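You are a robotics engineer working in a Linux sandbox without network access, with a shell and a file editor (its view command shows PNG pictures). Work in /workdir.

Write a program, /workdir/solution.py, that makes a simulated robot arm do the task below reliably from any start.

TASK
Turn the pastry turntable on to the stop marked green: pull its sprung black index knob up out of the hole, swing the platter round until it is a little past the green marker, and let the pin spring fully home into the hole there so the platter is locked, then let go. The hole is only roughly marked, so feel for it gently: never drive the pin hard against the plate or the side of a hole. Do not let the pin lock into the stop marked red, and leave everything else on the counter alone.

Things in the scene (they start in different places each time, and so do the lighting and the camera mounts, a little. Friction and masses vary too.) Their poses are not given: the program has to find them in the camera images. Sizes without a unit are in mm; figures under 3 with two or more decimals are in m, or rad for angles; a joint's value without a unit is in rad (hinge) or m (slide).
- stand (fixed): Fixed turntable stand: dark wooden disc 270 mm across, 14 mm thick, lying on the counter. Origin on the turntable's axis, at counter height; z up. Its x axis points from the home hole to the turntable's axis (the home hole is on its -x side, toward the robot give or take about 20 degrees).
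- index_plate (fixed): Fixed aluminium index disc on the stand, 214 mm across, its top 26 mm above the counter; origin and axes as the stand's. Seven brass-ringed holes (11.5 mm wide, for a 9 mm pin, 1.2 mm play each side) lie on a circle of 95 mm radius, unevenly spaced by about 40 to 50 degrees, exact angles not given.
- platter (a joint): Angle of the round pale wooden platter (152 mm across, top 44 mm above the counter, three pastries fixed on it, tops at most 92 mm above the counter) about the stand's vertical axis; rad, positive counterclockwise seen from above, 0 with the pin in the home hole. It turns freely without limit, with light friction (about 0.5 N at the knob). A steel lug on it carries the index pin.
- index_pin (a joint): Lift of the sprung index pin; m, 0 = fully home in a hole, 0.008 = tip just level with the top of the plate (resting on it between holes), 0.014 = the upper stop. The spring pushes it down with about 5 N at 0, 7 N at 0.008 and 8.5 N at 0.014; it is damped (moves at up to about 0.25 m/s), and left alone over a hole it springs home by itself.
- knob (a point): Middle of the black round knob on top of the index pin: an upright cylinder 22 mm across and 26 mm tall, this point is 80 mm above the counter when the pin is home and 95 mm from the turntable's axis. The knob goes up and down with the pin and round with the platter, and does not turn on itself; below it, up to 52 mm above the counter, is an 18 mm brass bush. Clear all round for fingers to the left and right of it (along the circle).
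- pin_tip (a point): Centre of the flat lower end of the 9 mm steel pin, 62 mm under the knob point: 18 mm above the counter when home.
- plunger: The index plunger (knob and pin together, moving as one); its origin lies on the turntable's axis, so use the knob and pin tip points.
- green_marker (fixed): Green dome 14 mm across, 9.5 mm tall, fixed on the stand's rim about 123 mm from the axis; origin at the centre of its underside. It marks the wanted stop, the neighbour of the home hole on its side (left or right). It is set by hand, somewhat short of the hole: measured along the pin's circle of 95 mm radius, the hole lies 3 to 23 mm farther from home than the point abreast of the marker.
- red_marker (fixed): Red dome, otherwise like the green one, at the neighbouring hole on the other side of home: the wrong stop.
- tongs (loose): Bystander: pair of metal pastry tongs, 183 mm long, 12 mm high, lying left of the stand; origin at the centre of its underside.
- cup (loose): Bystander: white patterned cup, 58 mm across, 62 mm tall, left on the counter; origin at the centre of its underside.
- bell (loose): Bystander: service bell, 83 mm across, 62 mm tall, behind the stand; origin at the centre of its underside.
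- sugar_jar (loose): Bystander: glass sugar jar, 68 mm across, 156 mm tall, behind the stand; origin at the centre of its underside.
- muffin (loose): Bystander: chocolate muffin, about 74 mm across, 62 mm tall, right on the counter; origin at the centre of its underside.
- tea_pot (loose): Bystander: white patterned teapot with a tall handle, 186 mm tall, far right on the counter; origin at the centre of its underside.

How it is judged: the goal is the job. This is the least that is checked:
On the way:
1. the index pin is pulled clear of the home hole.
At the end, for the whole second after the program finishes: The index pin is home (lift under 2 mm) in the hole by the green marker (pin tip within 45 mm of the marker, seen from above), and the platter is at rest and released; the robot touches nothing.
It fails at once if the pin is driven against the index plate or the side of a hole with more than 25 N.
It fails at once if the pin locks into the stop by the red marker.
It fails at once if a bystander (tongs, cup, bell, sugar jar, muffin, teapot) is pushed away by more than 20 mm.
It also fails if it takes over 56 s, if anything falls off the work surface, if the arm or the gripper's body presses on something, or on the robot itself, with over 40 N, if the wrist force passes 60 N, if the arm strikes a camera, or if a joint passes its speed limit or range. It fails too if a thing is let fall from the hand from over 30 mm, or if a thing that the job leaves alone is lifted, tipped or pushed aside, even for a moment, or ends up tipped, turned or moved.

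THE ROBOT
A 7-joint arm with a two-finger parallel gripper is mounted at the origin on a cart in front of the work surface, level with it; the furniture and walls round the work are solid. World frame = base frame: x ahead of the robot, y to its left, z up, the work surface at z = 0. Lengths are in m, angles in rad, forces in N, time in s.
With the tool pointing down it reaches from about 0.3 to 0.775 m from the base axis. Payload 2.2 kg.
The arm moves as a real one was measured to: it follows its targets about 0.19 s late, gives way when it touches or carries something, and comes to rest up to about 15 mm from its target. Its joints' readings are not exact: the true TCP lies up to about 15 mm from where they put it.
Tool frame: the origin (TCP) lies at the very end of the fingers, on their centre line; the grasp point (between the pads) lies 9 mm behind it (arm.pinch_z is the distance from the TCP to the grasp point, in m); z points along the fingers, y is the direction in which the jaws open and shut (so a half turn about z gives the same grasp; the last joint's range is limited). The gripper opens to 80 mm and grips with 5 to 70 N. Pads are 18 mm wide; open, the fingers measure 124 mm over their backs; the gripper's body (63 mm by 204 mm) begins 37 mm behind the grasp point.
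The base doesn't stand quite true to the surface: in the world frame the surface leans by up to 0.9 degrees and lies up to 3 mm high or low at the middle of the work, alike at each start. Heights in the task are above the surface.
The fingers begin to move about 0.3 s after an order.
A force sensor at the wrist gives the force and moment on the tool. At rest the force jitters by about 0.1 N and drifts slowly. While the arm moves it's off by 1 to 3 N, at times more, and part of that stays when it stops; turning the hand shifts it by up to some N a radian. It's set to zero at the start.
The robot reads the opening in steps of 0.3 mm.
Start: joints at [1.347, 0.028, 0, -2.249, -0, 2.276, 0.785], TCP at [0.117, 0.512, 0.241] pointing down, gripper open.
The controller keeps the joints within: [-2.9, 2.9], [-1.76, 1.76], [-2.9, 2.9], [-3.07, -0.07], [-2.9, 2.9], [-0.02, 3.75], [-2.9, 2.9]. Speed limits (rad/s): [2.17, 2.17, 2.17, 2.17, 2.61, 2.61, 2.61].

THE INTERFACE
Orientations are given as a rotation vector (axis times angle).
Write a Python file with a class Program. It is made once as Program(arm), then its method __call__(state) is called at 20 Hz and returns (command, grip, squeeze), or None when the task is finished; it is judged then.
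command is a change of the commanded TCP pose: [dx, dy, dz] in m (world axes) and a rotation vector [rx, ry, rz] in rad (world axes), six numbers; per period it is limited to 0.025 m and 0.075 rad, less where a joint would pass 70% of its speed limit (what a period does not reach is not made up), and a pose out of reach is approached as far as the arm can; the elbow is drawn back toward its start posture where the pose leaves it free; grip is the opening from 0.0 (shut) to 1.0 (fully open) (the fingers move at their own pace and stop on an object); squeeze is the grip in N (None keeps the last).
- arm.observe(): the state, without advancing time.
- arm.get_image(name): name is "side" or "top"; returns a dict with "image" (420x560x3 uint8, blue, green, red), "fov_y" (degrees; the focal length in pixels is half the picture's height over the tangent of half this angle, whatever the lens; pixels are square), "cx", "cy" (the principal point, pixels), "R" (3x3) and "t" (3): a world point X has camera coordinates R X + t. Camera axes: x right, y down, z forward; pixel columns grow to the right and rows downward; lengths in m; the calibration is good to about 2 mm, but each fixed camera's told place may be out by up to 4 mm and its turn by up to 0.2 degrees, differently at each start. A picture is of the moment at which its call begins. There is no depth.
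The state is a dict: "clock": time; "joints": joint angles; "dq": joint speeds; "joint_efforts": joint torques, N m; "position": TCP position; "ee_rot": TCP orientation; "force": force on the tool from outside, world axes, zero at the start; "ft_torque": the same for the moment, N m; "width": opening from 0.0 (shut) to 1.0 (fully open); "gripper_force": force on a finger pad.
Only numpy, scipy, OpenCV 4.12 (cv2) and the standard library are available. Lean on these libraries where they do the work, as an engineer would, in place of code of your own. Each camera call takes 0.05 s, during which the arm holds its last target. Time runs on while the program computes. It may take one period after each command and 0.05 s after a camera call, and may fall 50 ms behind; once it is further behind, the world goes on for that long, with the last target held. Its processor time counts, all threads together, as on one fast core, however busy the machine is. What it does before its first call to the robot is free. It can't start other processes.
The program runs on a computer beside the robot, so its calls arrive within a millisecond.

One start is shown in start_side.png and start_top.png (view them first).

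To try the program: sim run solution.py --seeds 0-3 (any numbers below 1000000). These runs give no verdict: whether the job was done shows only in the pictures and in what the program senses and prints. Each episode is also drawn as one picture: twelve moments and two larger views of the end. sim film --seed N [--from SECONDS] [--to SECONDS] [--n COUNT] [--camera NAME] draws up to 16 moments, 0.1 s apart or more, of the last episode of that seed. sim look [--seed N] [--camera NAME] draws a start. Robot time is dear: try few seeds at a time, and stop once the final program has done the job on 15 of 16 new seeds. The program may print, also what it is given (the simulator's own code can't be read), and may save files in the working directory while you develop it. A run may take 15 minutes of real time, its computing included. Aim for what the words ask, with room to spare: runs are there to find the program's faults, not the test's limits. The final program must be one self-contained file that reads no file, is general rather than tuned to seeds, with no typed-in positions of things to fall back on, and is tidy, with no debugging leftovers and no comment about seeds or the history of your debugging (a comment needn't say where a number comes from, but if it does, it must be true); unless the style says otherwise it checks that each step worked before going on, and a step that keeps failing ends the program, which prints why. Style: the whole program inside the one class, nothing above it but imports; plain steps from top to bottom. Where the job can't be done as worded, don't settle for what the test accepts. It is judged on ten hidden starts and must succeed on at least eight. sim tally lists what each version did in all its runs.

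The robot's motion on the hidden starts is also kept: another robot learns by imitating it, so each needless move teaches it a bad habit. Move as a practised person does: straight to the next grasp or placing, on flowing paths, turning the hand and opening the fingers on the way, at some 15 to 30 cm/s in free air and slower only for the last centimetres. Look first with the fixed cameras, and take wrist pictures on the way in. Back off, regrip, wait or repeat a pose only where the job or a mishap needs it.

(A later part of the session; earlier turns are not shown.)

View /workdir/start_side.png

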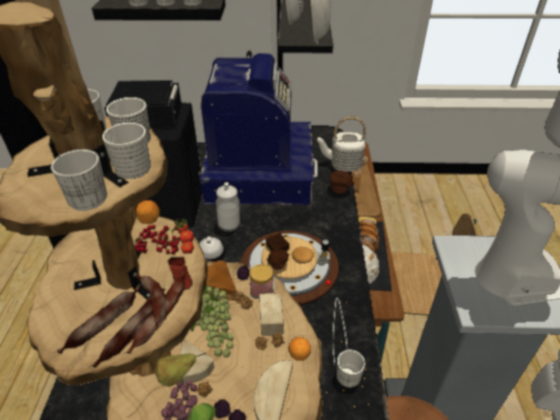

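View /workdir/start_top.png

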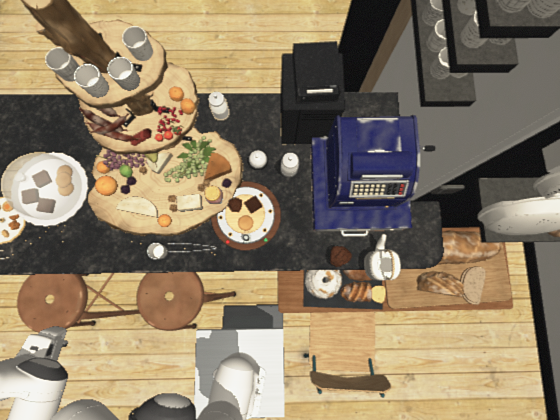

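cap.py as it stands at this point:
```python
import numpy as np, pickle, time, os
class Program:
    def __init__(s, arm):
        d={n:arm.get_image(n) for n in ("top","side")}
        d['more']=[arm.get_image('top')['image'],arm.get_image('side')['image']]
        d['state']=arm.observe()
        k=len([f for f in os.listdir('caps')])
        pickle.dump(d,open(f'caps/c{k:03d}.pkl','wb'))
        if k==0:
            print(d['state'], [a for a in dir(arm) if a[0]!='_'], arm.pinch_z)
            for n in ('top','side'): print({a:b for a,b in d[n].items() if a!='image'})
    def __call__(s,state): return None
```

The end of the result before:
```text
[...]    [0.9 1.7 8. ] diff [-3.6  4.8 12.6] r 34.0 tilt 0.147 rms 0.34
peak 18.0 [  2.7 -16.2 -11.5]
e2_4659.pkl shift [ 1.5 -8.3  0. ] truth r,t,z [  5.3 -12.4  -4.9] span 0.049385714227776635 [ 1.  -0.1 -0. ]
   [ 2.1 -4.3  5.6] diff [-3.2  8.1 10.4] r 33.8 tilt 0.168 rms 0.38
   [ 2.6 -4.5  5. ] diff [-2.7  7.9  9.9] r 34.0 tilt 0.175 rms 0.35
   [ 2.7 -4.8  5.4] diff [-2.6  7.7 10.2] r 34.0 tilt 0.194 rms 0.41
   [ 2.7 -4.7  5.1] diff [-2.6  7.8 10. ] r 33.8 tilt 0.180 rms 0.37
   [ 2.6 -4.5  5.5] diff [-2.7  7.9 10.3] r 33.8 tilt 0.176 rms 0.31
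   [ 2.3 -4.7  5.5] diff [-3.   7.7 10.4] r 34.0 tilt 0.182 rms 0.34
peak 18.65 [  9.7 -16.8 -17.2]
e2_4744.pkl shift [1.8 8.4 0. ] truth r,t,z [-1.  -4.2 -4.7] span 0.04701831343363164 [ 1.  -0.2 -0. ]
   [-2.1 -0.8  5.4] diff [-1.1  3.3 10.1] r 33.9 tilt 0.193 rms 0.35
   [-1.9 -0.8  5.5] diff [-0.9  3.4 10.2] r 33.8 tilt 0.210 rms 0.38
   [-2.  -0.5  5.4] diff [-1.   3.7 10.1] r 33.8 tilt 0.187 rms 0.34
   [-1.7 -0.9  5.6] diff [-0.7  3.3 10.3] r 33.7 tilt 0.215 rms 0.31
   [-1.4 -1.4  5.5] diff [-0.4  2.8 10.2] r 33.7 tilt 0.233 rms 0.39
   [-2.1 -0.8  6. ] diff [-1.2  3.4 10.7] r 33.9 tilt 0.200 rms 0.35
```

```bash
cd /workdir; cat > solution.py <<'E'
import numpy as np
import cv2
from scipy import ndimage, optimize
from scipy.spatial.transform import Rotation


class Program:
    """Turns the pastry turntable on to the stop marked green.

    The steps are listed in run(). Those that move the arm are generators yielding one command per
    period. Angles are taken about the turntable's axis, counterclockwise from the world's x axis.
    """

    DT = 0.05
    LAG = 0.2                 # the arm follows its target this late
    UP = np.array([0.0, 0.0, 1.0])

    PLATE_Z = 0.026
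    PLATE_R = 0.107
    PIN_CIRCLE = 0.095
    KNOB_Z = 0.080
    KNOB_WIDTH = 0.022
    PLATE_LIFT = 0.008        # lift of the pin when it rests on the plate
    CARRY_LIFT = 0.012        # lift at which it is swung round

    CAP_HEIGHT = 0.294        # the dark round cap on the wrist: its middle above the TCP,
    CAP_R = 0.034             # its radius
    CAP_TILT = 0.18           # and its slope, down and away from the forearm

    FULL_OPENING = 0.080
    OPENING = 0.054
    SOFT_GRIP = 8.0
    FIRM_GRIP = 30.0

    def __init__(self, arm):
        self.arm = arm
        self.state = arm.observe()
        self.target = np.array(self.state["position"])
        self.target_rot = Rotation.from_rotvec(self.state["ee_rot"])
        self.opening = self.FULL_OPENING
        self.squeeze = self.SOFT_GRIP
        self.arm_error = np.zeros(3)      # where the cameras see the TCP, less where the joints put it
        self.forces = []
        self.force_zero = np.zeros(3)
        self.steps = self.run()

    def __call__(self, state):
        self.state = state
        self.forces.append(np.array(state["force"]))
        try:
            return next(self.steps, None)
        except RuntimeError as reason:
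            print("Stopped:", reason)
            return None

    # ---------------------------------------------------------------- the job

    def run(self):
        self.find_turntable()
        self.find_stops()
        for _ in range(3):
            yield from self.reach_knob()
            if (yield from self.grasp_knob()) and (yield from self.pull_pin()):
                break
            yield from self.let_go()
        else:
            raise RuntimeError("could not take hold of the knob and pull the pin out")
        swung = yield from self.swing()
        found = swung and (yield from self.feel_for_hole())
        home = found and (yield from self.seat_pin())
        yield from self.let_go()
        if not swung:
            raise RuntimeError("the platter jammed or the knob was lost during the swing")
        if not found:
            raise RuntimeError("could not feel the hole by the green marker")
        if not home:
            raise RuntimeError("the pin caught in the hole but did not go fully home")
        print("The platter is locked at the green stop.")

    def find_turntable(self):
        """Finds the axis: a pale ring inside a dark one, then the index plate's rim in both cameras."""
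        self.top, self.side = self.picture("top"), self.picture("side")
        cell = 0.004
        x, y = np.meshgrid(np.arange(0.2, 0.95, cell), np.arange(-0.5, 0.5, cell), indexing="ij")
        paleness = self.sample(self.top, np.dstack([x, y, np.full_like(x, self.PLATE_Z)])).min(-1)
        r = cell * np.hypot(*np.mgrid[-34:35, -34:35])
        plate, stand = (r > 0.082) & (r < 0.103), (r > 0.112) & (r < 0.132)
        match = cv2.filter2D(paleness, -1, plate / plate.sum() - stand / stand.sum())
        best = match.argmax()
        self.axis = self.fit_rim(self.top, np.array([x.flat[best], y.flat[best], 0.0]))
        # The top camera's view is the reference; the side camera is shifted to agree with it.
        self.side_shift = self.fit_rim(self.side, self.axis) - self.axis
        self.side["t"] = self.side["t"] + self.side["R"] @ self.side_shift

    def find_stops(self):
        """Finds the angles of the knob and of the green hole, and which way to turn."""
        green = self.find_marker("green", lambda b, g, r: g - np.maximum(b, r))
        red = self.find_marker("red", lambda b, g, r: r - 2 * g)
        if not 0.8 < abs(green - red) < 1.9:
            raise RuntimeError("the markers do not lie either side of one stop")
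        self.way = np.sign(green - red)

        # From the side the knob is a black post, from above a thin dark ring.
        angles = np.arange(min(green, red) + 0.35, max(green, red) - 0.35, 0.003)
        post = self.rings(self.side, angles, self.KNOB_Z - 0.007, 0.007).mean(1)
        angles = angles[abs(angles - angles[post.argmin()]) < 0.12]
        inside, ring, outside = (self.rings(self.top, angles, self.KNOB_Z + 0.008, radius)
                                 for radius in (0.005, 0.0105, 0.016))
        contrast = (np.minimum(inside, outside) - ring).mean(1)
        self.home = angles[ndimage.gaussian_filter1d(contrast, 3).argmax()]

        # The hole is a dark spot past the marker. If it can't be seen, its whole range is felt over.
        angles = green + self.way * np.arange(0.0, 0.026, 0.0002) / self.PIN_CIRCLE
        shade = (self.rings(self.top, angles, self.PLATE_Z, 0.002).mean(1)
                 / np.median(self.rings(self.top, angles, self.PLATE_Z, 0.009), axis=1))
        span = [angles[shade.argmin()]] * 2 if shade.min() < 0.65 else angles[[0, -1]]
        self.hole_from, self.hole_to = (self.way * (a - self.home) * self.PIN_CIRCLE for a in span)

    def reach_knob(self):
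        """One curve that ends straight down round the knob; the wrist is sighted on the way in."""
        goal = self.on_circle(self.home, self.KNOB_Z - 0.005)
        start = self.target + self.arm_error
        rise = max(start[2] - goal[2], 0.0)
        u = np.linspace(0, 1, 300)[:, None]
        curve = goal + (1 - u) ** 3 * (start - goal) + 3 * u * (1 - u) * (1 - 0.55 * u) * rise * self.UP
        length = np.r_[0, np.cumsum(np.linalg.norm(np.diff(curve, axis=0), axis=1))]
        speed = np.minimum(np.sqrt(1e-3 + 1.2 * length), 0.025 + 1.9 * (length[-1] - length)).clip(max=0.3)
        times = np.r_[0, np.cumsum(np.diff(length) / speed[1:])]
        start_rot = self.target_rot
        turn = (self.hand_rot(self.home) * start_rot.inv()).as_rotvec()

        def along(t):
            return np.array([np.interp(t, times, c) for c in curve.T])

        self.opening, self.squeeze = self.OPENING, self.SOFT_GRIP
        begun, views = self.state["clock"], []
        correction, trim = self.arm_error.copy(), np.zeros(3)
        while (t := self.state["clock"] - begun) < times[-1] + 2.0:
            miss = goal - self.tcp()
            if t > times[-1] and np.linalg.norm(miss) < 0.003:
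                return
            if len(views) < 2 and np.linalg.norm(miss) < 0.14:
                views.append((self.arm.observe(), self.picture(("side", "top")[len(views)])))
                if len(views) == 2:
                    self.arm_error = self.sight_wrist(views)
                t = self.arm.observe()["clock"] - begun
            elif len(views) == 2:
                # Joint friction leaves the arm short of its target; the trim makes that up.
                behind = along(t - self.LAG) - correction - self.state["position"]
                trim = (trim + 2.5 * self.DT * behind).clip(-0.015, 0.015)
            correction += 0.25 * (self.arm_error - correction)
            turned = self.ease(t / (0.75 * times[-1]))
            yield self.command(along(t) - correction + trim, Rotation.from_rotvec(turned * turn) * start_rot)

    def grasp_knob(self):
        """Closes softly, giving way sideways so that the pin is not pressed against its hole."""
        self.opening = 0.0
        yield from self.hold(0.25)
        self.force_zero = np.mean(self.forces[-4:], axis=0)
        across = self.tangent(self.home)
        for _ in range(40):
            if self.width() < self.KNOB_WIDTH + 0.001:
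                break
            push = self.force() @ across
            yield self.command(self.target + 0.02 * self.DT * self.beyond(push, 1.0) * across)
        self.squeeze = self.FIRM_GRIP
        yield from self.hold(0.3)
        self.grasp_at = self.tcp()
        # The knob now lies between the pads, which settles what the cameras left open sideways.
        self.arm_error = self.arm_error - across * ((self.grasp_at - self.axis) @ across)
        return self.holding()

    def pull_pin(self):
        """Draws the knob straight up until the pin is clear of the plate."""
        for _ in range(60):
            if self.lift() > self.PLATE_LIFT + 0.001:
                return self.holding() and self.force()[2] < -3.0
            if self.force()[2] < -20.0:
                break
            step = 0.25 * (self.on_circle(self.home, self.target[2]) - self.arm_error * [1, 1, 0] - self.target)
            step[2] = self.DT * (0.05 if self.lift() < 0.003 else 0.02)
            yield self.command(self.target + step)
        return False

    def swing(self):
        """Carries the raised pin round the circle to just short of the hole."""
        self.travel = self.hole_from - 0.005
        duration = 1.2
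        for t in np.arange(self.DT, duration + 0.01, self.DT):
            if abs(self.drag()) > 12.0 or not self.holding():
                return False
            rise = 3.0 * self.DT * self.beyond(self.CARRY_LIFT - self.lift(), 0.001)
            yield self.command_arc(self.travel * self.ease(t / duration), rise)
        return True

    def feel_for_hole(self):
        """Rests the pin on the plate and slides it on, and if need be back, until it drops."""
        for _ in range(60):
            if self.force()[2] > -3.0 or self.lift() < self.PLATE_LIFT - 0.002:
                break
            yield self.command_arc(self.travel, self.settle_step())
        for way, end in ((1, self.hole_to + 0.008), (-1, self.hole_from - 0.014), (1, self.hole_to + 0.014)):
            for _ in range(160):
                if not self.holding():
                    return False
                if self.lift() < self.PLATE_LIFT - 0.002 or way * self.drag() > 10.0:
                    return True
                if way * (self.travelled() - end) > 0:
                    break
                self.travel += way * 0.012 * self.DT
                yield self.command_arc(self.travel, self.settle_step())
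        return False

    def seat_pin(self):
        """Takes the side load off the pin and follows the spring down until it is home."""
        for _ in range(60):
            if self.lift() < 0.0015 and self.force()[2] > -2.5 and abs(self.drag()) < 2.5:
                return True
            self.travel -= 0.006 * self.DT * self.beyond(self.drag(), 1.0)
            yield self.command_arc(self.travel, self.settle_step())
        return False

    def let_go(self):
        """Opens the fingers and rises clear of the knob."""
        self.opening = self.OPENING
        start, here = self.target, np.array(self.state["position"])
        for _ in range(30):
            if self.width() > self.KNOB_WIDTH + 0.008:
                break
            yield self.command(start)
        else:
            raise RuntimeError("the fingers did not open")
        for t in np.arange(self.DT, 1.01, self.DT):
            yield self.command(start + self.ease(t / 0.7) * (here + 0.07 * self.UP - start))

    # ---------------------------------------------------------------- moving and feeling

    def command(self, position, rot=None):
        """The command that takes the target toward this pose, within the limits of one period."""
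        step = position - self.target
        turn = np.zeros(3) if rot is None else (rot * self.target_rot.inv()).as_rotvec()
        step = step * 0.024 / max(np.linalg.norm(step), 0.024)
        turn = turn * 0.07 / max(np.linalg.norm(turn), 0.07)
        self.target = self.target + step
        self.target_rot = Rotation.from_rotvec(turn) * self.target_rot
        return np.r_[step, turn], self.opening / self.FULL_OPENING, self.squeeze

    def command_arc(self, travel, rise):
        """Aims `travel` along the pin's circle from home, turning the hand with the platter."""
        angle = self.home + self.way * travel / self.PIN_CIRCLE
        position = self.on_circle(angle, 0.0) - self.arm_error
        position[2] = self.target[2] + rise
        return self.command(position, self.hand_rot(angle))

    def hold(self, seconds):
        for _ in range(round(seconds / self.DT)):
            yield self.command(self.target)

    def settle_step(self):
        """The change of height that hands the spring's load over to whatever is under the pin."""
        return self.DT * np.clip(0.005 * self.force()[2], -0.035, 0.02)

    def tcp(self):
        return self.state["position"] + self.arm_error

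    def width(self):
        return self.state["width"] * self.FULL_OPENING

    def holding(self):
        return abs(self.width() - self.KNOB_WIDTH) < 0.003

    def lift(self):
        return self.tcp()[2] - self.grasp_at[2]

    def angle(self):
        x, y, _ = self.tcp() - self.axis
        return np.arctan2(y, x) % (2 * np.pi)

    def travelled(self):
        return self.way * (self.angle() - self.home) * self.PIN_CIRCLE

    def force(self):
        return np.mean(self.forces[-2:], axis=0) - self.force_zero

    def drag(self):
        """The force that holds the knob back on its way from home to the green stop."""
        return -self.way * self.force() @ self.tangent(self.angle())

    def on_circle(self, angle, z, radius=PIN_CIRCLE, axis=None):
        angle, z, radius = np.broadcast_arrays(angle, z, radius)
        offset = np.stack([radius * np.cos(angle), radius * np.sin(angle), z], -1)
        return (self.axis if axis is None else axis) + offset

    @staticmethod
    def tangent(angle):
        return np.array([-np.sin(angle), np.cos(angle), 0.0])

    @staticmethod
    def hand_rot(angle):
        """Pointing down, with the jaws along the pin's circle."""
        return Rotation.from_euler("xz", [np.pi, angle - np.pi])

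    @staticmethod
    def ease(u):
        u = np.clip(u, 0.0, 1.0)
        return u * u * (3 - 2 * u)

    @staticmethod
    def beyond(value, band):
        return value - np.clip(value, -band, band)

    # ---------------------------------------------------------------- seeing

    def picture(self, name):
        camera = dict(self.arm.get_image(name))
        camera["image"] = camera["image"].astype(np.float32)
        return camera

    @staticmethod
    def sample(camera, points):
        """The colours seen at a two-dimensional array of world points."""
        focal = camera["image"].shape[0] / 2 / np.tan(np.radians(camera["fov_y"]) / 2)
        p = points @ camera["R"].T + camera["t"]
        pixels = focal * p[..., :2] / p[..., 2:] + [camera["cx"], camera["cy"]]
        return cv2.remap(camera["image"], pixels.astype(np.float32), None, cv2.INTER_LINEAR)

    def rings(self, camera, angles, z, radius):
        """The brightness round small level rings centred on the pin's circle, one row per angle."""
        ring = self.on_circle(np.linspace(0, 2 * np.pi, 24, endpoint=False), 0.0, radius, np.zeros(3))
        return self.sample(camera, self.on_circle(angles, z)[:, None] + ring).mean(-1)

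    def fit_rim(self, camera, axis):
        """Fits a circle to the index plate's edge and returns its centre, at counter height."""
        angles = np.linspace(0, 2 * np.pi, 120, endpoint=False)
        for reach in (0.016, 0.010, 0.006):
            radii = self.PLATE_R + np.arange(-reach, reach, 0.0005)
            paleness = self.sample(camera, self.on_circle(angles[:, None], self.PLATE_Z, radii, axis)).min(-1)
            edge = -ndimage.gaussian_filter1d(paleness, 2, axis=1, order=1)
            clear = edge.max(1) > 0.5 * np.median(edge.max(1))
            points = self.on_circle(angles, 0.0, radii[edge.argmax(1)], axis)[clear, :2]
            fit = optimize.least_squares(lambda c: np.linalg.norm(points - c[:2], axis=1) - c[2],
                                         [*axis[:2], self.PLATE_R], loss="cauchy", f_scale=0.001)
            axis = np.r_[fit.x[:2], 0.0]
        if np.sum(abs(fit.fun) < 0.002) < 45 or abs(fit.x[2] - self.PLATE_R) > 0.004:
            raise RuntimeError("could not find the index plate")
        return axis

    def find_marker(self, name, colour):
        """The angle of the spot on the near half of the stand's rim that best shows this colour."""
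        angles = np.radians(np.arange(100, 260, 0.25))
        band = self.sample(self.top, self.on_circle(angles[:, None], 0.020, np.arange(0.119, 0.1275, 0.001)))
        strength = ndimage.gaussian_filter1d(colour(*np.moveaxis(band, -1, 0)).mean(1), 4)
        if strength.max() < 15:
            raise RuntimeError(f"could not find the {name} marker")
        return angles[strength.argmax()]

    def sight_wrist(self, views):
        """The error of the arm's readings, from where the two cameras see the cap on its wrist.

        The cap's edge is dark against white all round from above, and along its near half from the side.
        """
        views[0][1]["t"] = views[0][1]["t"] + views[0][1]["R"] @ self.side_shift
        arcs = np.linspace(0.3 - np.pi, -0.3, 16), np.linspace(0, 2 * np.pi, 24, endpoint=False)
        edges = []
        for (state, camera), arc in zip(views, arcs):
            wrist = (Rotation.from_rotvec(state["ee_rot"])
                     * Rotation.from_euler("z", np.pi / 4 - state["joints"][6]))
            middle = state["position"] + wrist.apply([0, 0, -self.CAP_HEIGHT])
            spokes = (wrist * Rotation.from_euler("y", -self.CAP_TILT)).apply(
                np.c_[np.cos(arc), np.sin(arc), np.zeros_like(arc)])
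            edges.append((camera, middle, spokes))

        error = np.zeros(3)
        grid = np.mgrid[-4:5, -4:5, -4:5].reshape(3, -1).T
        for cell, margin in ((0.005, 0.004), (0.0015, 0.003), (0.0005, 0.0025)):
            trials = error + cell * grid
            contrasts = []
            for camera, middle, spokes in edges:
                dark, white = (self.sample(camera, middle + trials[:, None] + (self.CAP_R + m) * spokes)[..., 1]
                               for m in (-margin, margin))
                contrasts.append((white - dark).clip(-60, 100).mean(1))
            best = np.sum(contrasts, axis=0).argmax()
            error = trials[best]
        if min(c[best] for c in contrasts) < 20:
            print("The wrist was not seen clearly; going by the joint readings.")
            return self.arm_error
        return error
E
cat > mkdev.sh <<'X'
sed 's/^class Program:/class Base:/' solution.py > dev.py
cat >> dev.py <<'E'

import pickle, time
class Program(Base):
    def __init__(s,arm):
        s.log=[]; s.pics=[]; s.cpu=0; s.notes=[]; super().__init__(arm)
    def picture(s,n):
        st=s.arm.observe(); c=super().picture(n); s.pics.append((n,st,dict(c,image=c['image'].astype(np.uint8)))); return c
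    def sight_wrist(s,v):
        t=time.process_time(); e=super().sight_wrist(v); s.seen=e; print('seen',(e*1e3).round(1),'cpu %.3f'%(time.process_time()-t)); return e
    def __call__(s,st):
        r=super().__call__(st); g=s.steps.gi_yieldfrom
        ph=g.gi_code.co_name if g else '-'
        ok=hasattr(s,'grasp_at')
        if hasattr(s,'home'):
            a=s.angle(); er=np.array([np.cos(a),np.sin(a),0]); f=st['force']-s.force_zero
            s.log.append(dict(t=st['clock'],ph=ph,st=st,tg=s.target,trav=s.travelled(),lift=s.lift() if ok else s.tcp()[2]-.075,r=(s.tcp()-s.axis)@er-.095,f=np.array([f@er,-s.way*f@s.tangent(a),f[2]]),w=s.width()))
        if r is None:
            print('hole %.1f %.1f way %d home %.1f'%(s.hole_from*1e3,s.hole_to*1e3,s.way,np.degrees(s.home)),'axis',s.axis.round(3),'tang fix %.1f'%((s.arm_error-s.seen)@s.tangent(s.home)*1e3))
            for p in dict.fromkeys(l['ph'] for l in s.log):
                L=[l for l in s.log if l['ph']==p]; F=np.array([l['f'] for l in L]); l=L[-1]
                print('%-14s end %.2f trav %.1f lift %.1f r %.1f w %.1f'%(p,l['t'],l['trav']*1e3,l['lift']*1e3,l['r']*1e3,l['w']*1e3),F.min(0).round(1),F.max(0).round(1))
            s.picture('side'); s.picture('top')
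            pickle.dump(dict(log=s.log,pics=s.pics,axis=s.axis,home=s.home,way=s.way,hole=s.hole_from),open('logs/%d_%d.pkl'%(s.axis[0]*1e4,s.home*100),'wb'))
        return r
E
X
cat > lg.py <<'E'
import pickle,sys,glob,os,numpy as np
np.set_printoptions(suppress=True,precision=1,linewidth=200)
fn=sys.argv[1] if sys.argv[1]!='-' else max(glob.glob('logs/*'),key=os.path.getmtime)
d=pickle.load(open(fn,'rb')); pp=None
for l in d['log']:
    v=0 if pp is None else np.linalg.norm(l['st']['position']-pp['st']['position'])/(l['t']-pp['t']); pp=l
    if l['t']>float(sys.argv[2]): print('%.2f %-8s v %3.0f trav %5.1f lift %5.1f r %4.1f w %.1f g %.0f'%(l['t'],l['ph'][:8],v*1e3,l['trav']*1e3,l['lift']*1e3,l['r']*1e3,l['w']*1e3,l['st']['gripper_force']),l['f'],(l['tg']-l['st']['position'])*1e3)
E
mkdir -p logs; sh mkdev.sh; sim run dev.py --seeds 0; python3 lg.py - 1.8
```

```text
seed 0: ran (11.25 s)
  peaks (forces smoothed over 0.04 s; joint_speed as a share of its limit): {'wrist_N': 18.96, 'joint_speed': 0.38}
  printed:
    seen [ 3.   0.5 -4.5] cpu 0.024
    The platter is locked at the green stop.
    hole 69.7 69.7 way -1 home 161.5 axis [ 0.561 -0.092  0.   ] tang fix -0.4
    reach_knob     end 3.45 trav -0.9 lift 1.6 r -2.7 w 54.1 [-2.6 -1.4 -1.2] [2.3 2.4 0.8]
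    grasp_knob     end 4.45 trav -0.4 lift -4.1 r -2.6 w 21.1 [-1.4 -0.  -0.5] [6.4 3.5 7.3]
    pull_pin       end 5.25 trav -1.2 lift 7.6 r -2.8 w 21.1 [-0.2  0.1 -8.1] [4.6 1.2 6.5]
    swing          end 6.45 trav 52.6 lift 14.7 r -3.3 w 21.1 [ -8.4  -2.9 -17. ] [-0.3  2.9 -8.4]
    feel_for_hole  end 8.20 trav 71.5 lift 6.2 r -2.9 w 21.1 [ -4.9  -2.4 -11.4] [-1.3  3.3  3.5]
    seat_pin       end 8.35 trav 73.8 lift 1.8 r -2.9 w 21.1 [-4.3 -2.1 -5.1] [-3.3  2.  -1. ]
    let_go         end 9.80 trav 80.2 lift 69.3 r -6.0 w 54.1 [-3.6  0.4 -1.8] [0.1 6.5 5.2]
    -              end 9.85 trav 80.2 lift 69.5 r -6.0 w 54.1 [-0.9  0.4  0.7] [-0.9  0.4  0.7]
seed 0 drawn, picture: /workdir/pics/film_9_0.png
1 run
1.85 reach_kn v 289 trav  47.7 lift 148.5 r 216.3 w 54.1 g 0 [-1.9 -0.7 -0.1] [ 34.9 -58.5 -14.5]
1.90 reach_kn v 286 trav  46.4 lift 146.9 r 202.7 w 54.1 g 0 [-1.9 -0.4  0.3] [ 36.3 -58.2 -16.1]
1.95 reach_kn v 284 trav  44.9 lift 144.8 r 189.4 w 54.1 g 0 [-2.1 -0.8 -0.3] [ 38.  -57.9 -17.5]
2.00 reach_kn v 284 trav  43.3 lift 142.4 r 176.2 w 54.1 g 0 [-1.5  0.3  0.2] [ 39.6 -57.6 -18.9]
2.05 reach_kn v 286 trav  41.6 lift 139.9 r 162.9 w 54.1 g 0 [-2.1 -0.4  0.1] [ 40.9 -57.2 -20.6]
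2.10 reach_kn v 289 trav  39.8 lift 137.3 r 149.5 w 54.1 g 0 [-1.3  0.5  0.6] [ 41.8 -56.7 -22.8]
2.15 reach_kn v 293 trav  37.9 lift 134.6 r 136.0 w 54.1 g 0 [-0.7  0.2 -0.3] [ 42.3 -56.  -25.4]
2.20 reach_kn v 296 trav  35.8 lift 131.7 r 122.4 w 54.1 g 0 [-1.   1.2  0.3] [ 42.2 -54.5 -28.2]
2.25 reach_kn v 292 trav  33.5 lift 128.4 r 109.1 w 54.1 g 0 [-1.9  0.4  0.8] [ 41.2 -52.  -31. ]
2.30 reach_kn v 286 trav  31.0 lift 124.7 r 96.2 w 54.1 g 0 [-1.2  0.   0.8] [ 39.6 -48.7 -33.5]
2.35 reach_kn v 279 trav  28.4 lift 120.6 r 83.9 w 54.1 g 0 [-2.   0.8 -0. ] [ 37.3 -44.8 -35.6]
2.40 reach_kn v 269 trav  25.7 lift 115.9 r 72.3 w 54.1 g 0 [-2.   0.8 -0.2] [ 34.6 -40.4 -37.3]
2.45 reach_kn v 258 trav  22.8 lift 110.7 r 61.6 w 54.1 g 0 [-1.6  0.5  0. ] [ 34.2 -40.1 -44.9]
2.55 reach_kn v 236 trav  18.1 lift  94.3 r 41.1 w 54.1 g 0 [-2.6  1.5 -0.1] [ 26.3 -29.1 -44. ]
2.65 reach_kn v 191 trav  13.0 lift  82.0 r 28.2 w 54.1 g 0 [-2.5  1.1  0. ] [ 20.3 -19.9 -38.1]
2.70 reach_kn v 170 trav  10.7 lift  75.7 r 23.3 w 54.1 g 0 [-1.6  0.7 -0.5] [ 19.  -17.5 -38.1]
2.75 reach_kn v 163 trav   8.6 lift  69.4 r 18.9 w 54.1 g 0 [-1.7  0.6 -0.4] [ 17.6 -15.1 -37.6]
2.80 reach_kn v 162 trav   6.4 lift  62.8 r 15.0 w 54.1 g 0 [-2.3  1.1 -0.5] [ 16.2 -12.6 -36.5]
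2.85 reach_kn v 158 trav   4.2 lift  56.1 r 11.6 w 54.1 g 0 [-2.   1.9  0.3] [ 15.  -10.  -34.8]
2.90 reach_kn v 152 trav   2.3 lift  49.5 r  8.6 w 54.1 g 0 [-2.2  1.6  0.1] [ 13.8  -7.6 -32.7]
2.95 reach_kn v 143 trav   0.7 lift  43.0 r  6.1 w 54.1 g 0 [-1.9  1.2  0.2] [ 12.7  -5.5 -30.2]
3.00 reach_kn v 134 trav  -0.5 lift  36.7 r  4.0 w 54.1 g 0 [-1.6  2.4 -0.1] [ 11.5  -3.6 -27.5]
3.05 reach_kn v 124 trav  -1.4 lift  30.8 r  2.3 w 54.1 g 0 [-1.9  1.7  0. ] [ 10.5  -2.1 -24.6]
3.10 reach_kn v 113 trav  -2.0 lift  25.4 r  0.9 w 54.1 g 0 [-1.8  0.8 -0.1] [  9.4  -0.9 -21.7]
3.15 reach_kn v 102 trav  -2.2 lift  20.4 r -0.2 w 54.1 g 0 [-1.7  1.4 -0.8] [  8.5  -0.1 -18.8]
3.20 reach_kn v  91 trav  -2.3 lift  15.9 r -1.1 w 54.1 g 0 [-1.4  1.7 -0.3] [  7.6   0.5 -16.2]
3.25 reach_kn v  79 trav  -2.1 lift  12.0 r -1.7 w 54.1 g 0 [-1.7  1.5 -0. ] [  6.8   0.9 -13.7]
3.30 reach_kn v  68 trav  -1.9 lift   8.6 r -2.2 w 54.1 g 0 [-1.5  1.4 -0.5] [  6.1   1.1 -11.5]
3.35 reach_kn v  57 trav  -1.6 lift   5.8 r -2.5 w 54.1 g 0 [-1.4  1.7 -0.1] [ 5.5  1.2 -9.6]
3.40 reach_kn v  47 trav  -1.2 lift   3.5 r -2.7 w 54.1 g 0 [-1.3  1.5 -0.1] [ 4.9  1.2 -8.1]
3.45 reach_kn v  39 trav  -0.9 lift   1.6 r -2.7 w 54.1 g 0 [-1.2  1.3 -0.1] [ 4.5  1.1 -6.9]
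3.50 grasp_kn v  31 trav  -0.6 lift   0.0 r -2.7 w 54.1 g 0 [-1.3  0.9 -0.3] [ 4.4  0.8 -5.3]
3.55 grasp_kn v  24 trav  -0.3 lift  -1.2 r -2.6 w 54.1 g 0 [-1.4  1.2 -0.3] [ 4.5  0.6 -4.1]
3.60 grasp_kn v  19 trav  -0.1 lift  -2.1 r -2.4 w 54.1 g 0 [-1.   1.2 -0.5] [ 4.5  0.3 -3.2]
3.65 grasp_kn v  14 trav   0.1 lift  -2.7 r -2.3 w 54.1 g 0 [-1.2  1.2 -0.4] [ 4.6  0.1 -2.6]
3.70 grasp_kn v   8 trav   0.3 lift  -3.1 r -2.3 w 54.1 g 0 [-1.3  1.2 -0.2] [ 4.6 -0.1 -2.2]
3.75 grasp_kn v   5 trav   0.4 lift  -3.3 r -2.2 w 54.1 g 0 [-0.1 -0.  -0.1] [ 4.6 -0.2 -2. ]
3.80 grasp_kn v   3 trav   0.5 lift  -3.4 r -2.3 w 54.1 g 0 [-0.2  0.1  0.2] [ 4.5 -0.3 -1.9]
3.85 grasp_kn v   3 trav   0.6 lift  -3.5 r -2.3 w 51.8 g 0 [-0.1  0.1  0.3] [ 4.4 -0.3 -1.8]
3.90 grasp_kn v   3 trav   0.6 lift  -3.5 r -2.4 w 47.8 g 0 [-0.3  0.3  0.1] [ 4.3 -0.4 -1.8]
3.95 grasp_kn v   2 trav   0.7 lift  -3.6 r -2.5 w 43.2 g 0 [-0.1  0.   0.2] [ 4.3 -0.5 -1.7]
4.00 grasp_kn v   3 trav   0.8 lift  -3.7 r -2.5 w 38.5 g 0 [0.2 0.  0.2] [ 4.2 -0.5 -1.6]
4.05 grasp_kn v   3 trav   0.9 lift  -3.8 r -2.5 w 33.4 g 0 [-0.1  0.1  0.2] [ 4.1 -0.6 -1.5]
4.10 grasp_kn v   3 trav   1.0 lift  -3.9 r -2.6 w 28.4 g 0 [-0.1  0.2  0.3] [ 4.1 -0.7 -1.4]
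4.15 grasp_kn v   3 trav   0.9 lift  -4.0 r -2.6 w 23.6 g 3 [1.1 3.5 1.9] [ 3.8 -1.4 -1.3]
4.20 grasp_kn v  32 trav  -0.7 lift  -4.1 r -2.7 w 21.6 g 8 [6.4 0.2 7.3] [ 4.2  0.1 -1.2]
4.25 grasp_kn v   2 trav  -0.6 lift  -4.1 r -2.6 w 21.1 g 30 [5.  0.7 6.3] [ 4.2  0.1 -1.2]
4.30 grasp_kn v   7 trav  -0.3 lift  -4.1 r -2.5 w 21.1 g 30 [3.3 1.2 6.4] [ 4.2 -0.3 -1.2]
4.35 grasp_kn v   1 trav  -0.3 lift  -4.1 r -2.6 w 21.1 g 30 [3.3 0.7 5.6] [ 4.2 -0.3 -1.2]
4.40 grasp_kn v   1 trav  -0.3 lift  -4.1 r -2.5 w 21.1 g 30 [3.7 0.7 6.1] [ 4.2 -0.3 -1.2]
4.45 grasp_kn v   1 trav  -0.4 lift  -4.1 r -2.6 w 21.1 g 30 [3.6 0.6 5.8] [ 4.2 -0.2 -1.2]
4.50 pull_pin v   1 trav  -0.0 lift   0.0 r -2.6 w 21.1 g 30 [3.8 0.8 6.2] [2.6 0.1 1.3]
4.55 pull_pin v   2 trav  -0.1 lift   0.0 r -2.6 w 21.1 g 30 [4.4 0.7 6.5] [1.3 0.3 3.8]
4.60 pull_pin v   2 trav  -0.2 lift   0.0 r -2.6 w 21.1 g 30 [4.6 0.8 5.9] [0.4 0.6 6.3]
4.65 pull_pin v   3 trav  -0.3 lift   0.1 r -2.7 w 21.1 g 30 [4.3 0.7 4. ] [-0.3  0.8  8.7]
4.70 pull_pin v   3 trav  -0.5 lift   0.1 r -2.6 w 21.1 g 30 [3.2 0.6 1.9] [-0.8  1.1 11.2]
4.75 pull_pin v   4 trav  -0.7 lift   0.2 r -2.6 w 21.1 g 30 [2.  0.8 0.2] [-1.1  1.3 13.6]
4.80 pull_pin v   3 trav  -0.8 lift   0.3 r -2.7 w 21.1 g 30 [ 1.3  0.3 -2.2] [-1.4  1.5 16.1]
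4.85 pull_pin v   3 trav  -0.9 lift   0.3 r -2.7 w 21.1 g 30 [ 0.5  0.5 -4. ] [-1.6  1.6 18.5]
4.90 pull_pin v   2 trav  -1.0 lift   0.4 r -2.7 w 21.1 g 30 [ 0.1  0.2 -5.5] [-1.8  1.7 21. ]
4.95 pull_pin v   3 trav  -1.1 lift   0.5 r -2.7 w 21.1 g 30 [ 0.3  0.1 -5.8] [-1.9  1.8 23.3]
5.00 pull_pin v   8 trav  -1.1 lift   0.9 r -2.8 w 21.1 g 30 [ 0.6  0.3 -6. ] [-2.   1.9 25.4]
5.05 pull_pin v  15 trav  -1.1 lift   1.7 r -2.8 w 21.1 g 30 [ 0.8  0.5 -6.3] [-2.1  1.9 27.2]
5.10 pull_pin v  21 trav  -1.1 lift   2.7 r -2.8 w 21.1 g 30 [ 0.6  0.5 -7.1] [-2.2  1.9 28.6]
5.15 pull_pin v  28 trav  -1.2 lift   4.1 r -2.8 w 21.1 g 30 [ 0.6  0.8 -7.7] [-2.2  1.9 28.2]
5.20 pull_pin v  33 trav  -1.2 lift   5.8 r -2.8 w 21.1 g 30 [ 0.1  0.8 -8.1] [-2.2  2.  27.5]
5.25 pull_pin v  37 trav  -1.2 lift   7.6 r -2.8 w 21.1 g 30 [-0.2  1.2 -8. ] [-2.3  2.  26.7]
5.30 swing    v  36 trav  -1.3 lift   9.4 r -2.8 w 21.1 g 30 [-0.6  0.3 -8.7] [-2.2  2.4 25.1]
5.35 swing    v  32 trav  -1.3 lift  11.0 r -2.8 w 21.1 g 30 [-0.5  0.  -8.4] [-1.9  3.3 23.5]
5.40 swing    v  27 trav  -1.4 lift  12.4 r -2.9 w 21.1 g 30 [-0.3  0.1 -9.2] [-1.4  4.8 22.2]
5.45 swing    v  21 trav  -1.3 lift  13.4 r -2.8 w 21.1 g 30 [-0.7  0.7 -8.7] [-0.7  6.6 21.1]
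5.50 swing    v  14 trav  -1.3 lift  14.1 r -2.9 w 21.1 g 30 [-0.6  0.8 -9.1] [ 0.2  8.8 20.2]
5.55 swing    v  13 trav  -0.8 lift  14.6 r -2.9 w 21.1 g 30 [ -3.6   0.2 -12.8] [ 1.2 11.  19.5]
5.60 swing    v  18 trav   0.1 lift  14.5 r -2.7 w 21.1 g 30 [ -8.2   0.  -16.4] [ 2.4 13.  19.3]
5.65 swing    v  25 trav   1.5 lift  14.6 r -2.8 w 21.1 g 30 [ -8.3  -0.5 -17. ] [ 3.6 14.9 19. ]
5.70 swing    v  36 trav   3.3 lift  14.6 r -2.9 w 21.1 g 30 [ -8.4  -0.7 -16.8] [ 4.7 16.4 18.8]
5.75 swing    v  45 trav   5.6 lift  14.6 r -2.9 w 21.1 g 30 [ -8.4  -0.9 -16.3] [ 5.9 17.7 18.6]
5.80 swing    v  52 trav   8.3 lift  14.6 r -3.0 w 21.1 g 30 [ -8.1  -1.6 -16.4] [ 7.  18.6 18.3]
5.85 swing    v  59 trav  11.3 lift  14.6 r -3.1 w 21.1 g 30 [ -8.   -1.7 -16.5] [ 8.2 19.2 18.1]
5.90 swing    v  66 trav  14.7 lift  14.6 r -3.2 w 21.1 g 30 [ -7.9  -1.1 -15.6] [ 9.2 19.4 17.8]
5.95 swing    v  71 trav  18.4 lift  14.6 r -3.3 w 21.1 g 30 [ -8.1  -2.3 -15.5] [10.  19.3 17.6]
6.00 swing    v  75 trav  22.3 lift  14.6 r -3.4 w 21.1 g 30 [ -7.5  -2.9 -15.1] [10.7 18.9 17.4]
6.05 swing    v  77 trav  26.3 lift  14.6 r -3.5 w 21.1 g 30 [ -6.8  -2.2 -14.9] [11.2 18.3 17.1]
6.10 swing    v  78 trav  30.3 lift  14.6 r -3.6 w 21.1 g 30 [ -6.4  -2.9 -14.3] [11.5 17.5 16.9]
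6.15 swing    v  77 trav  34.3 lift  14.6 r -3.6 w 21.1 g 30 [ -6.1  -2.5 -13.9] [11.5 16.5 16.6]
6.20 swing    v  76 trav  38.3 lift  14.6 r -3.6 w 21.1 g 30 [ -6.1  -2.5 -13.5] [11.3 15.3 16.4]
6.25 swing    v  71 trav  42.0 lift  14.6 r -3.4 w 21.1 g 30 [-3.2  2.9 -9.1] [11.  14.  16.2]
6.30 swing    v  45 trav  44.3 lift  14.7 r -3.3 w 21.1 g 30 [ -5.1  -0.3 -13.6] [11.2 13.5 15.8]
6.35 swing    v  46 trav  46.7 lift  14.7 r -3.4 w 21.1 g 30 [ -4.5  -2.2 -12.6] [10.8 12.8 15.6]
6.40 swing    v  58 trav  49.7 lift  14.7 r -3.3 w 21.1 g 30 [ -4.8  -1.9 -12.7] [ 9.4 11.3 15.3]
6.45 swing    v  56 trav  52.6 lift  14.7 r -3.3 w 21.1 g 30 [ -4.3  -2.  -11.9] [ 7.6  9.7 15.1]
6.50 feel_for v  48 trav  55.1 lift  14.7 r -3.3 w 21.1 g 30 [ -3.8  -1.5 -11.4] [ 5.7  8.2 13.3]
6.55 feel_for v  39 trav  57.1 lift  14.7 r -3.3 w 21.1 g 30 [ -3.9  -1.2 -11. ] [ 4.2  7.  11.6]
6.60 feel_for v  29 trav  58.6 lift  14.6 r -3.3 w 21.1 g 30 [ -3.6  -1.4 -10. ] [3.  6.1 9.9]
6.65 feel_for v  20 trav  59.6 lift  14.6 r -3.3 w 21.1 g 30 [-3.3 -1.6 -9. ] [2.2 5.5 8.2]
6.70 feel_for v  13 trav  60.3 lift  14.5 r -3.3 w 21.1 g 30 [-3.6 -2.  -8.5] [1.8 5.1 6.5]
6.75 feel_for v   8 trav  60.6 lift  14.3 r -3.2 w 21.1 g 30 [-3.8 -1.9 -8.2] [1.5 4.9 5. ]
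6.80 feel_for v   9 trav  60.8 lift  13.8 r -3.2 w 21.1 g 30 [-3.9 -1.7 -8.1] [1.4 4.8 3.7]
6.85 feel_for v  13 trav  60.9 lift  13.2 r -3.2 w 21.1 g 30 [-4.4 -2.  -7.8] [1.3 4.7 2.5]
6.90 feel_for v  16 trav  61.0 lift  12.4 r -3.2 w 21.1 g 30 [-4.3 -1.5 -7.1] [1.2 4.6 1.6]
6.95 feel_for v  18 trav  61.1 lift  11.5 r -3.1 w 21.1 g 30 [-4.2 -1.6 -7.1] [1.2 4.6 0.7]
7.00 feel_for v  20 trav  61.1 lift  10.5 r -3.1 w 21.1 g 30 [-4.1 -1.8 -7.1] [1.2 4.5 0. ]
7.05 feel_for v  21 trav  61.1 lift   9.4 r -3.1 w 21.1 g 30 [-4.6 -1.6 -6.7] [ 1.2  4.5 -0.6]
7.10 feel_for v  22 trav  61.1 lift   8.3 r -3.1 w 21.1 g 30 [-3.6 -1.3 -3.6] [ 1.2  4.5 -0.8]
7.15 feel_for v   5 trav  61.4 lift   8.2 r -3.1 w 21.1 g 30 [-2.   1.7  0.5] [ 1.5  4.7 -1.1]
7.20 feel_for v   1 trav  61.3 lift   8.2 r -3.1 w 21.1 g 30 [-1.5  1.4  1.7] [ 2.   5.1 -0.8]
7.25 feel_for v   1 trav  61.4 lift   8.2 r -3.1 w 21.1 g 30 [-1.4  2.   2.5] [ 2.5  5.4 -0.2]
7.30 feel_for v   1 trav  61.4 lift   8.1 r -3.1 w 21.1 g 30 [-1.4  2.4  3.1] [3.  5.7 0.5]
7.35 feel_for v   1 trav  61.4 lift   8.1 r -3.2 w 21.1 g 30 [-1.3  2.6  3.5] [3.5 5.9 1.3]
7.40 feel_for v   1 trav  61.5 lift   8.2 r -3.2 w 21.1 g 30 [-1.4  3.3  3.3] [3.9 6.2 2.1]
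7.45 feel_for v   7 trav  61.8 lift   8.3 r -3.1 w 21.1 g 30 [-3.7 -1.  -3. ] [4.2 6.3 2.1]
7.50 feel_for v  15 trav  62.6 lift   8.3 r -3.1 w 21.1 g 30 [-3.9 -0.3 -2.9] [4.1 6.2 1.3]
7.55 feel_for v  14 trav  63.3 lift   8.3 r -3.1 w 21.1 g 30 [-3.6 -0.5 -3.2] [4.1 6.1 0.5]
7.60 feel_for v  13 trav  64.0 lift   8.3 r -3.1 w 21.1 g 30 [-3.5 -0.3 -3.1] [ 4.1  6.  -0.2]
7.65 feel_for v  12 trav  64.6 lift   8.3 r -3.1 w 21.1 g 30 [-3.5  0.1 -2.4] [ 4.1  6.  -0.9]
7.70 feel_for v  11 trav  65.2 lift   8.2 r -3.1 w 21.1 g 30 [-3.3  0.1 -2. ] [ 4.1  5.9 -1.4]
7.75 feel_for v  11 trav  65.8 lift   8.2 r -3.1 w 21.1 g 30 [-3.1  0.5 -1.4] [ 4.2  5.9 -1.8]
7.80 feel_for v  11 trav  66.3 lift   8.2 r -3.0 w 21.1 g 30 [-2.9 -0.  -1.2] [ 4.3  5.9 -2.1]
7.85 feel_for v  10 trav  66.8 lift   8.2 r -3.0 w 21.1 g 30 [-3.   0.4 -0.8] [ 4.4  5.9 -2.3]
7.90 feel_for v  10 trav  67.3 lift   8.1 r -3.0 w 21.1 g 30 [-2.9  0.8 -0.2] [ 4.5  6.  -2.4]
7.95 feel_for v  11 trav  67.9 lift   8.1 r -3.0 w 21.1 g 30 [-3.   0.3 -0.3] [ 4.6  5.9 -2.5]
8.00 feel_for v  12 trav  68.5 lift   8.0 r -3.0 w 21.1 g 30 [-3.1  0.8 -0.3] [ 4.6  5.9 -2.5]
8.05 feel_for v  13 trav  69.2 lift   7.9 r -3.0 w 21.1 g 30 [-3.   0.2 -0.9] [ 4.6  5.8 -2.5]
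8.10 feel_for v  14 trav  69.9 lift   7.7 r -3.0 w 21.1 g 30 [-3.1  0.1 -0.8] [ 4.5  5.7 -2.6]
8.15 feel_for v  16 trav  70.6 lift   7.3 r -2.9 w 21.1 g 30 [-4.9 -2.4 -6.1] [ 4.6  5.6 -3. ]
8.20 feel_for v  29 trav  71.5 lift   6.2 r -2.9 w 21.1 g 30 [-4.  -2.2 -5.6] [ 4.3  5.4 -3.3]
8.25 seat_pin v  34 trav  72.4 lift   4.7 r -2.9 w 21.1 g 30 [-4.3 -1.9 -5.1] [ 3.8  5.1 -3.2]
8.30 seat_pin v  34 trav  73.2 lift   3.2 r -2.9 w 21.1 g 30 [-4.1 -2.1 -5.1] [ 3.4  4.8 -3. ]
8.35 seat_pin v  30 trav  73.8 lift   1.8 r -2.9 w 21.1 g 30 [-3.3  2.  -1. ] [ 2.9  4.6 -2.4]
8.40 let_go   v  22 trav  73.8 lift   0.8 r -2.9 w 21.1 g 30 [-3.6  0.5 -1.8] [ 2.9  4.6 -1.3]
8.45 let_go   v  11 trav  73.9 lift   0.2 r -2.8 w 21.1 g 30 [-2.2  2.6  2.2] [ 2.9  4.5 -0.8]
8.50 let_go   v   9 trav  73.9 lift   0.2 r -2.4 w 21.1 g 30 [-1.   6.5  4.8] [ 3.   4.1 -0.8]
8.55 let_go   v   1 trav  73.9 lift   0.2 r -2.3 w 21.1 g 30 [0.1 5.3 5.1] [ 3.1  4.  -0.7]
8.60 let_go   v   0 trav  73.9 lift   0.2 r -2.3 w 21.1 g 30 [-0.4  4.6  5.2] [ 3.1  4.  -0.7]
8.65 let_go   v   0 trav  73.9 lift   0.2 r -2.3 w 21.1 g 30 [-0.7  4.4  4.8] [ 3.1  4.  -0.7]
8.70 let_go   v   0 trav  73.9 lift   0.2 r -2.3 w 21.1 g 30 [-0.6  4.2  4.9] [ 3.1  4.  -0.7]
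8.75 let_go   v   2 trav  74.0 lift   0.1 r -2.2 w 23.4 g 0 [-0.7  1.3 -0. ] [ 3.1  3.9 -0.7]
8.80 let_go   v  14 trav  74.3 lift   0.1 r -1.6 w 27.4 g 0 [-0.9  0.6  0.4] [ 3.1  3.2 -0.6]
8.85 let_go   v  19 trav  74.7 lift   0.0 r -0.7 w 31.9 g 0 [-0.4  0.9  0.2] [3.1 2.2 0.4]
8.90 let_go   v  18 trav  75.1 lift   0.0 r  0.1 w 36.7 g 0 [-0.5  1.   0.1] [2.9 1.1 3.4]
8.95 let_go   v  14 trav  75.4 lift  -0.0 r  0.7 w 41.7 g 0 [-0.4  1.3  0.4] [2.8 0.1 7.9]
9.00 let_go   v   9 trav  75.6 lift  -0.0 r  1.1 w 46.8 g 0 [-0.6  1.1  0.5] [ 2.5 -0.7 13.6]
9.05 let_go   v   5 trav  75.8 lift   0.1 r  1.2 w 51.0 g 0 [-0.6  1.3  0.1] [ 2.1 -1.3 20.2]
9.10 let_go   v  14 trav  76.3 lift   0.5 r  0.8 w 53.1 g 0 [-0.4  1.2 -0.1] [ 1.2 -1.6 27. ]
9.15 let_go   v  30 trav  76.9 lift   1.6 r  0.2 w 53.6 g 0 [-0.6  0.8 -0.3] [ 0.  -1.8 33.5]
9.20 let_go   v  52 trav  77.9 lift   3.9 r -0.7 w 53.8 g 0 [-1.1  0.9 -0.5] [-1.5 -1.8 38.8]
9.25 let_go   v  73 trav  78.5 lift   7.4 r -1.5 w 54.1 g 0 [-0.7  0.8 -0.3] [-2.8 -1.9 42.5]
9.30 let_go   v  99 trav  79.0 lift  12.3 r -2.2 w 54.1 g 0 [-0.9  0.9 -0.7] [-3.7 -1.9 44.3]
9.35 let_go   v 124 trav  79.4 lift  18.5 r -2.7 w 54.1 g 0 [-0.9  0.4 -0.6] [-4.5 -1.9 43.9]
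9.40 let_go   v 144 trav  79.7 lift  25.6 r -3.3 w 54.1 g 0 [-0.7  1.3  0.4] [-5.2 -1.8 41.2]
9.45 let_go   v 156 trav  79.9 lift  33.4 r -3.8 w 54.1 g 0 [-0.7  0.6  0.6] [-5.7 -1.6 36.3]
9.50 let_go   v 159 trav  80.0 lift  41.4 r -4.2 w 54.1 g 0 [-0.4  1.   0.4] [-6.  -1.3 29.4]
9.55 let_go   v 152 trav  80.0 lift  49.0 r -4.6 w 54.1 g 0 [-0.7  0.7  0.5] [-6.2 -0.9 21.8]
9.60 let_go   v 137 trav  80.0 lift  55.8 r -5.0 w 54.1 g 0 [-1.4  0.4  1.8] [-6.3 -0.6 14.9]
9.65 let_go   v 112 trav  80.0 lift  61.4 r -5.4 w 54.1 g 0 [-1.4  0.8  1.4] [-6.4 -0.2  9.3]
9.70 let_go   v  83 trav  80.0 lift  65.5 r -5.7 w 54.1 g 0 [-0.8  0.8  1.1] [-6.6  0.   5.2]
9.75 let_go   v  52 trav  80.1 lift  68.1 r -5.9 w 54.1 g 0 [-1.   1.1  1.1] [-6.8  0.2  2.6]
9.80 let_go   v  24 trav  80.2 lift  69.3 r -6.0 w 54.1 g 0 [-0.7  0.8  0.8] [-6.8  0.2  1.4]
9.85 -        v   4 trav  80.2 lift  69.5 r -6.0 w 54.1 g 0 [-0.9  0.4  0.7] [-6.9  0.2  1.2]
```

```bash
cd /workdir; cat > cap.py <<'E'
import pickle
class Program:
    def __init__(s, arm):
        d={n:arm.get_image(n) for n in ("top","side")}
        d['state']=arm.observe()
        pickle.dump(d,open('caps/d%d.pkl'%(d['top']['fov_y']*1e5),'wb'))
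    def __call__(s,state): return None
E
sim run cap.py --seeds 4-23 | tail -1
cat > tv.py <<'E'
import pickle,glob,numpy as np,cv2,time
from solution import Program
class A:
    def __init__(s,d): s.d=d
    def observe(s): return s.d['state']
    def get_image(s,n): return s.d[n]
T=[]
for fn in sorted(glob.glob('caps/*')):
    d=pickle.load(open(fn,'rb')); p=Program(A(d)); t=time.process_time(); p.find_turntable(); p.find_stops(); t=time.process_time()-t
    g=p.find_marker("green", lambda b, g, r: g - np.maximum(b, r))
    print(fn[5:10],p.axis.round(3),(p.side_shift*1e3).round(1),'home %.1f way %d hole %.1f %.1f past %.1f cpu %.2f'%(np.degrees(p.home),p.way,p.hole_from*1e3,p.hole_to*1e3,p.hole_from*1e3-abs(g-p.home)*95,t))
    row=[]
    for c,z in((p.on_circle(p.home,.088),0),(p.on_circle(p.home+p.way*p.hole_from/.095,.026),0)):
        q=np.arange(.025,-.025,-.0004); x,y=np.meshgrid(q,q,indexing='ij')
        im=p.sample(p.top,c+np.dstack([x,y,0*x])).astype(np.uint8); cv2.circle(im,(62,62),1,(255,0,255),-1); row.append(im)
    T.append(np.hstack(row))
cv2.imwrite('a.png',np.vstack([np.hstack(T[i:i+6]) for i in range(0,24,6)]))
E
python3 tv.py
```

View /workdir/a.png

```text
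20 run
c000. [ 0.561 -0.092  0.   ] [-5.3  7.   0. ] home 161.5 way -1 hole 69.7 69.7 past 6.2 cpu 0.12
c001. [ 0.525 -0.1    0.   ] [-0.5 -1.9  0. ] home 183.3 way 1 hole 76.5 76.5 past 12.8 cpu 0.11
c002. [ 0.559 -0.026  0.   ] [ 1.8 -7.6  0. ] home 192.0 way 1 hole 75.8 75.8 past 22.0 cpu 0.10
c003. [ 0.566 -0.069  0.   ] [2.1 9.  0. ] home 195.1 way 1 hole 73.9 73.9 past 19.8 cpu 0.11
d6030 [ 0.53  -0.059  0.   ] [-2.2  3.2  0. ] home 163.2 way -1 hole 68.0 68.0 past 8.0 cpu 0.11
Traceback (most recent call last):
  File "/workdir/tv.py", line 17, in <module>
    cv2.imwrite('a.png',np.vstack([np.hstack(T[i:i+6]) for i in range(0,24,6)]))
                                   ~~~~~~~~~^^^^^^^^^^
ValueError: need at least one array to concatenate
```

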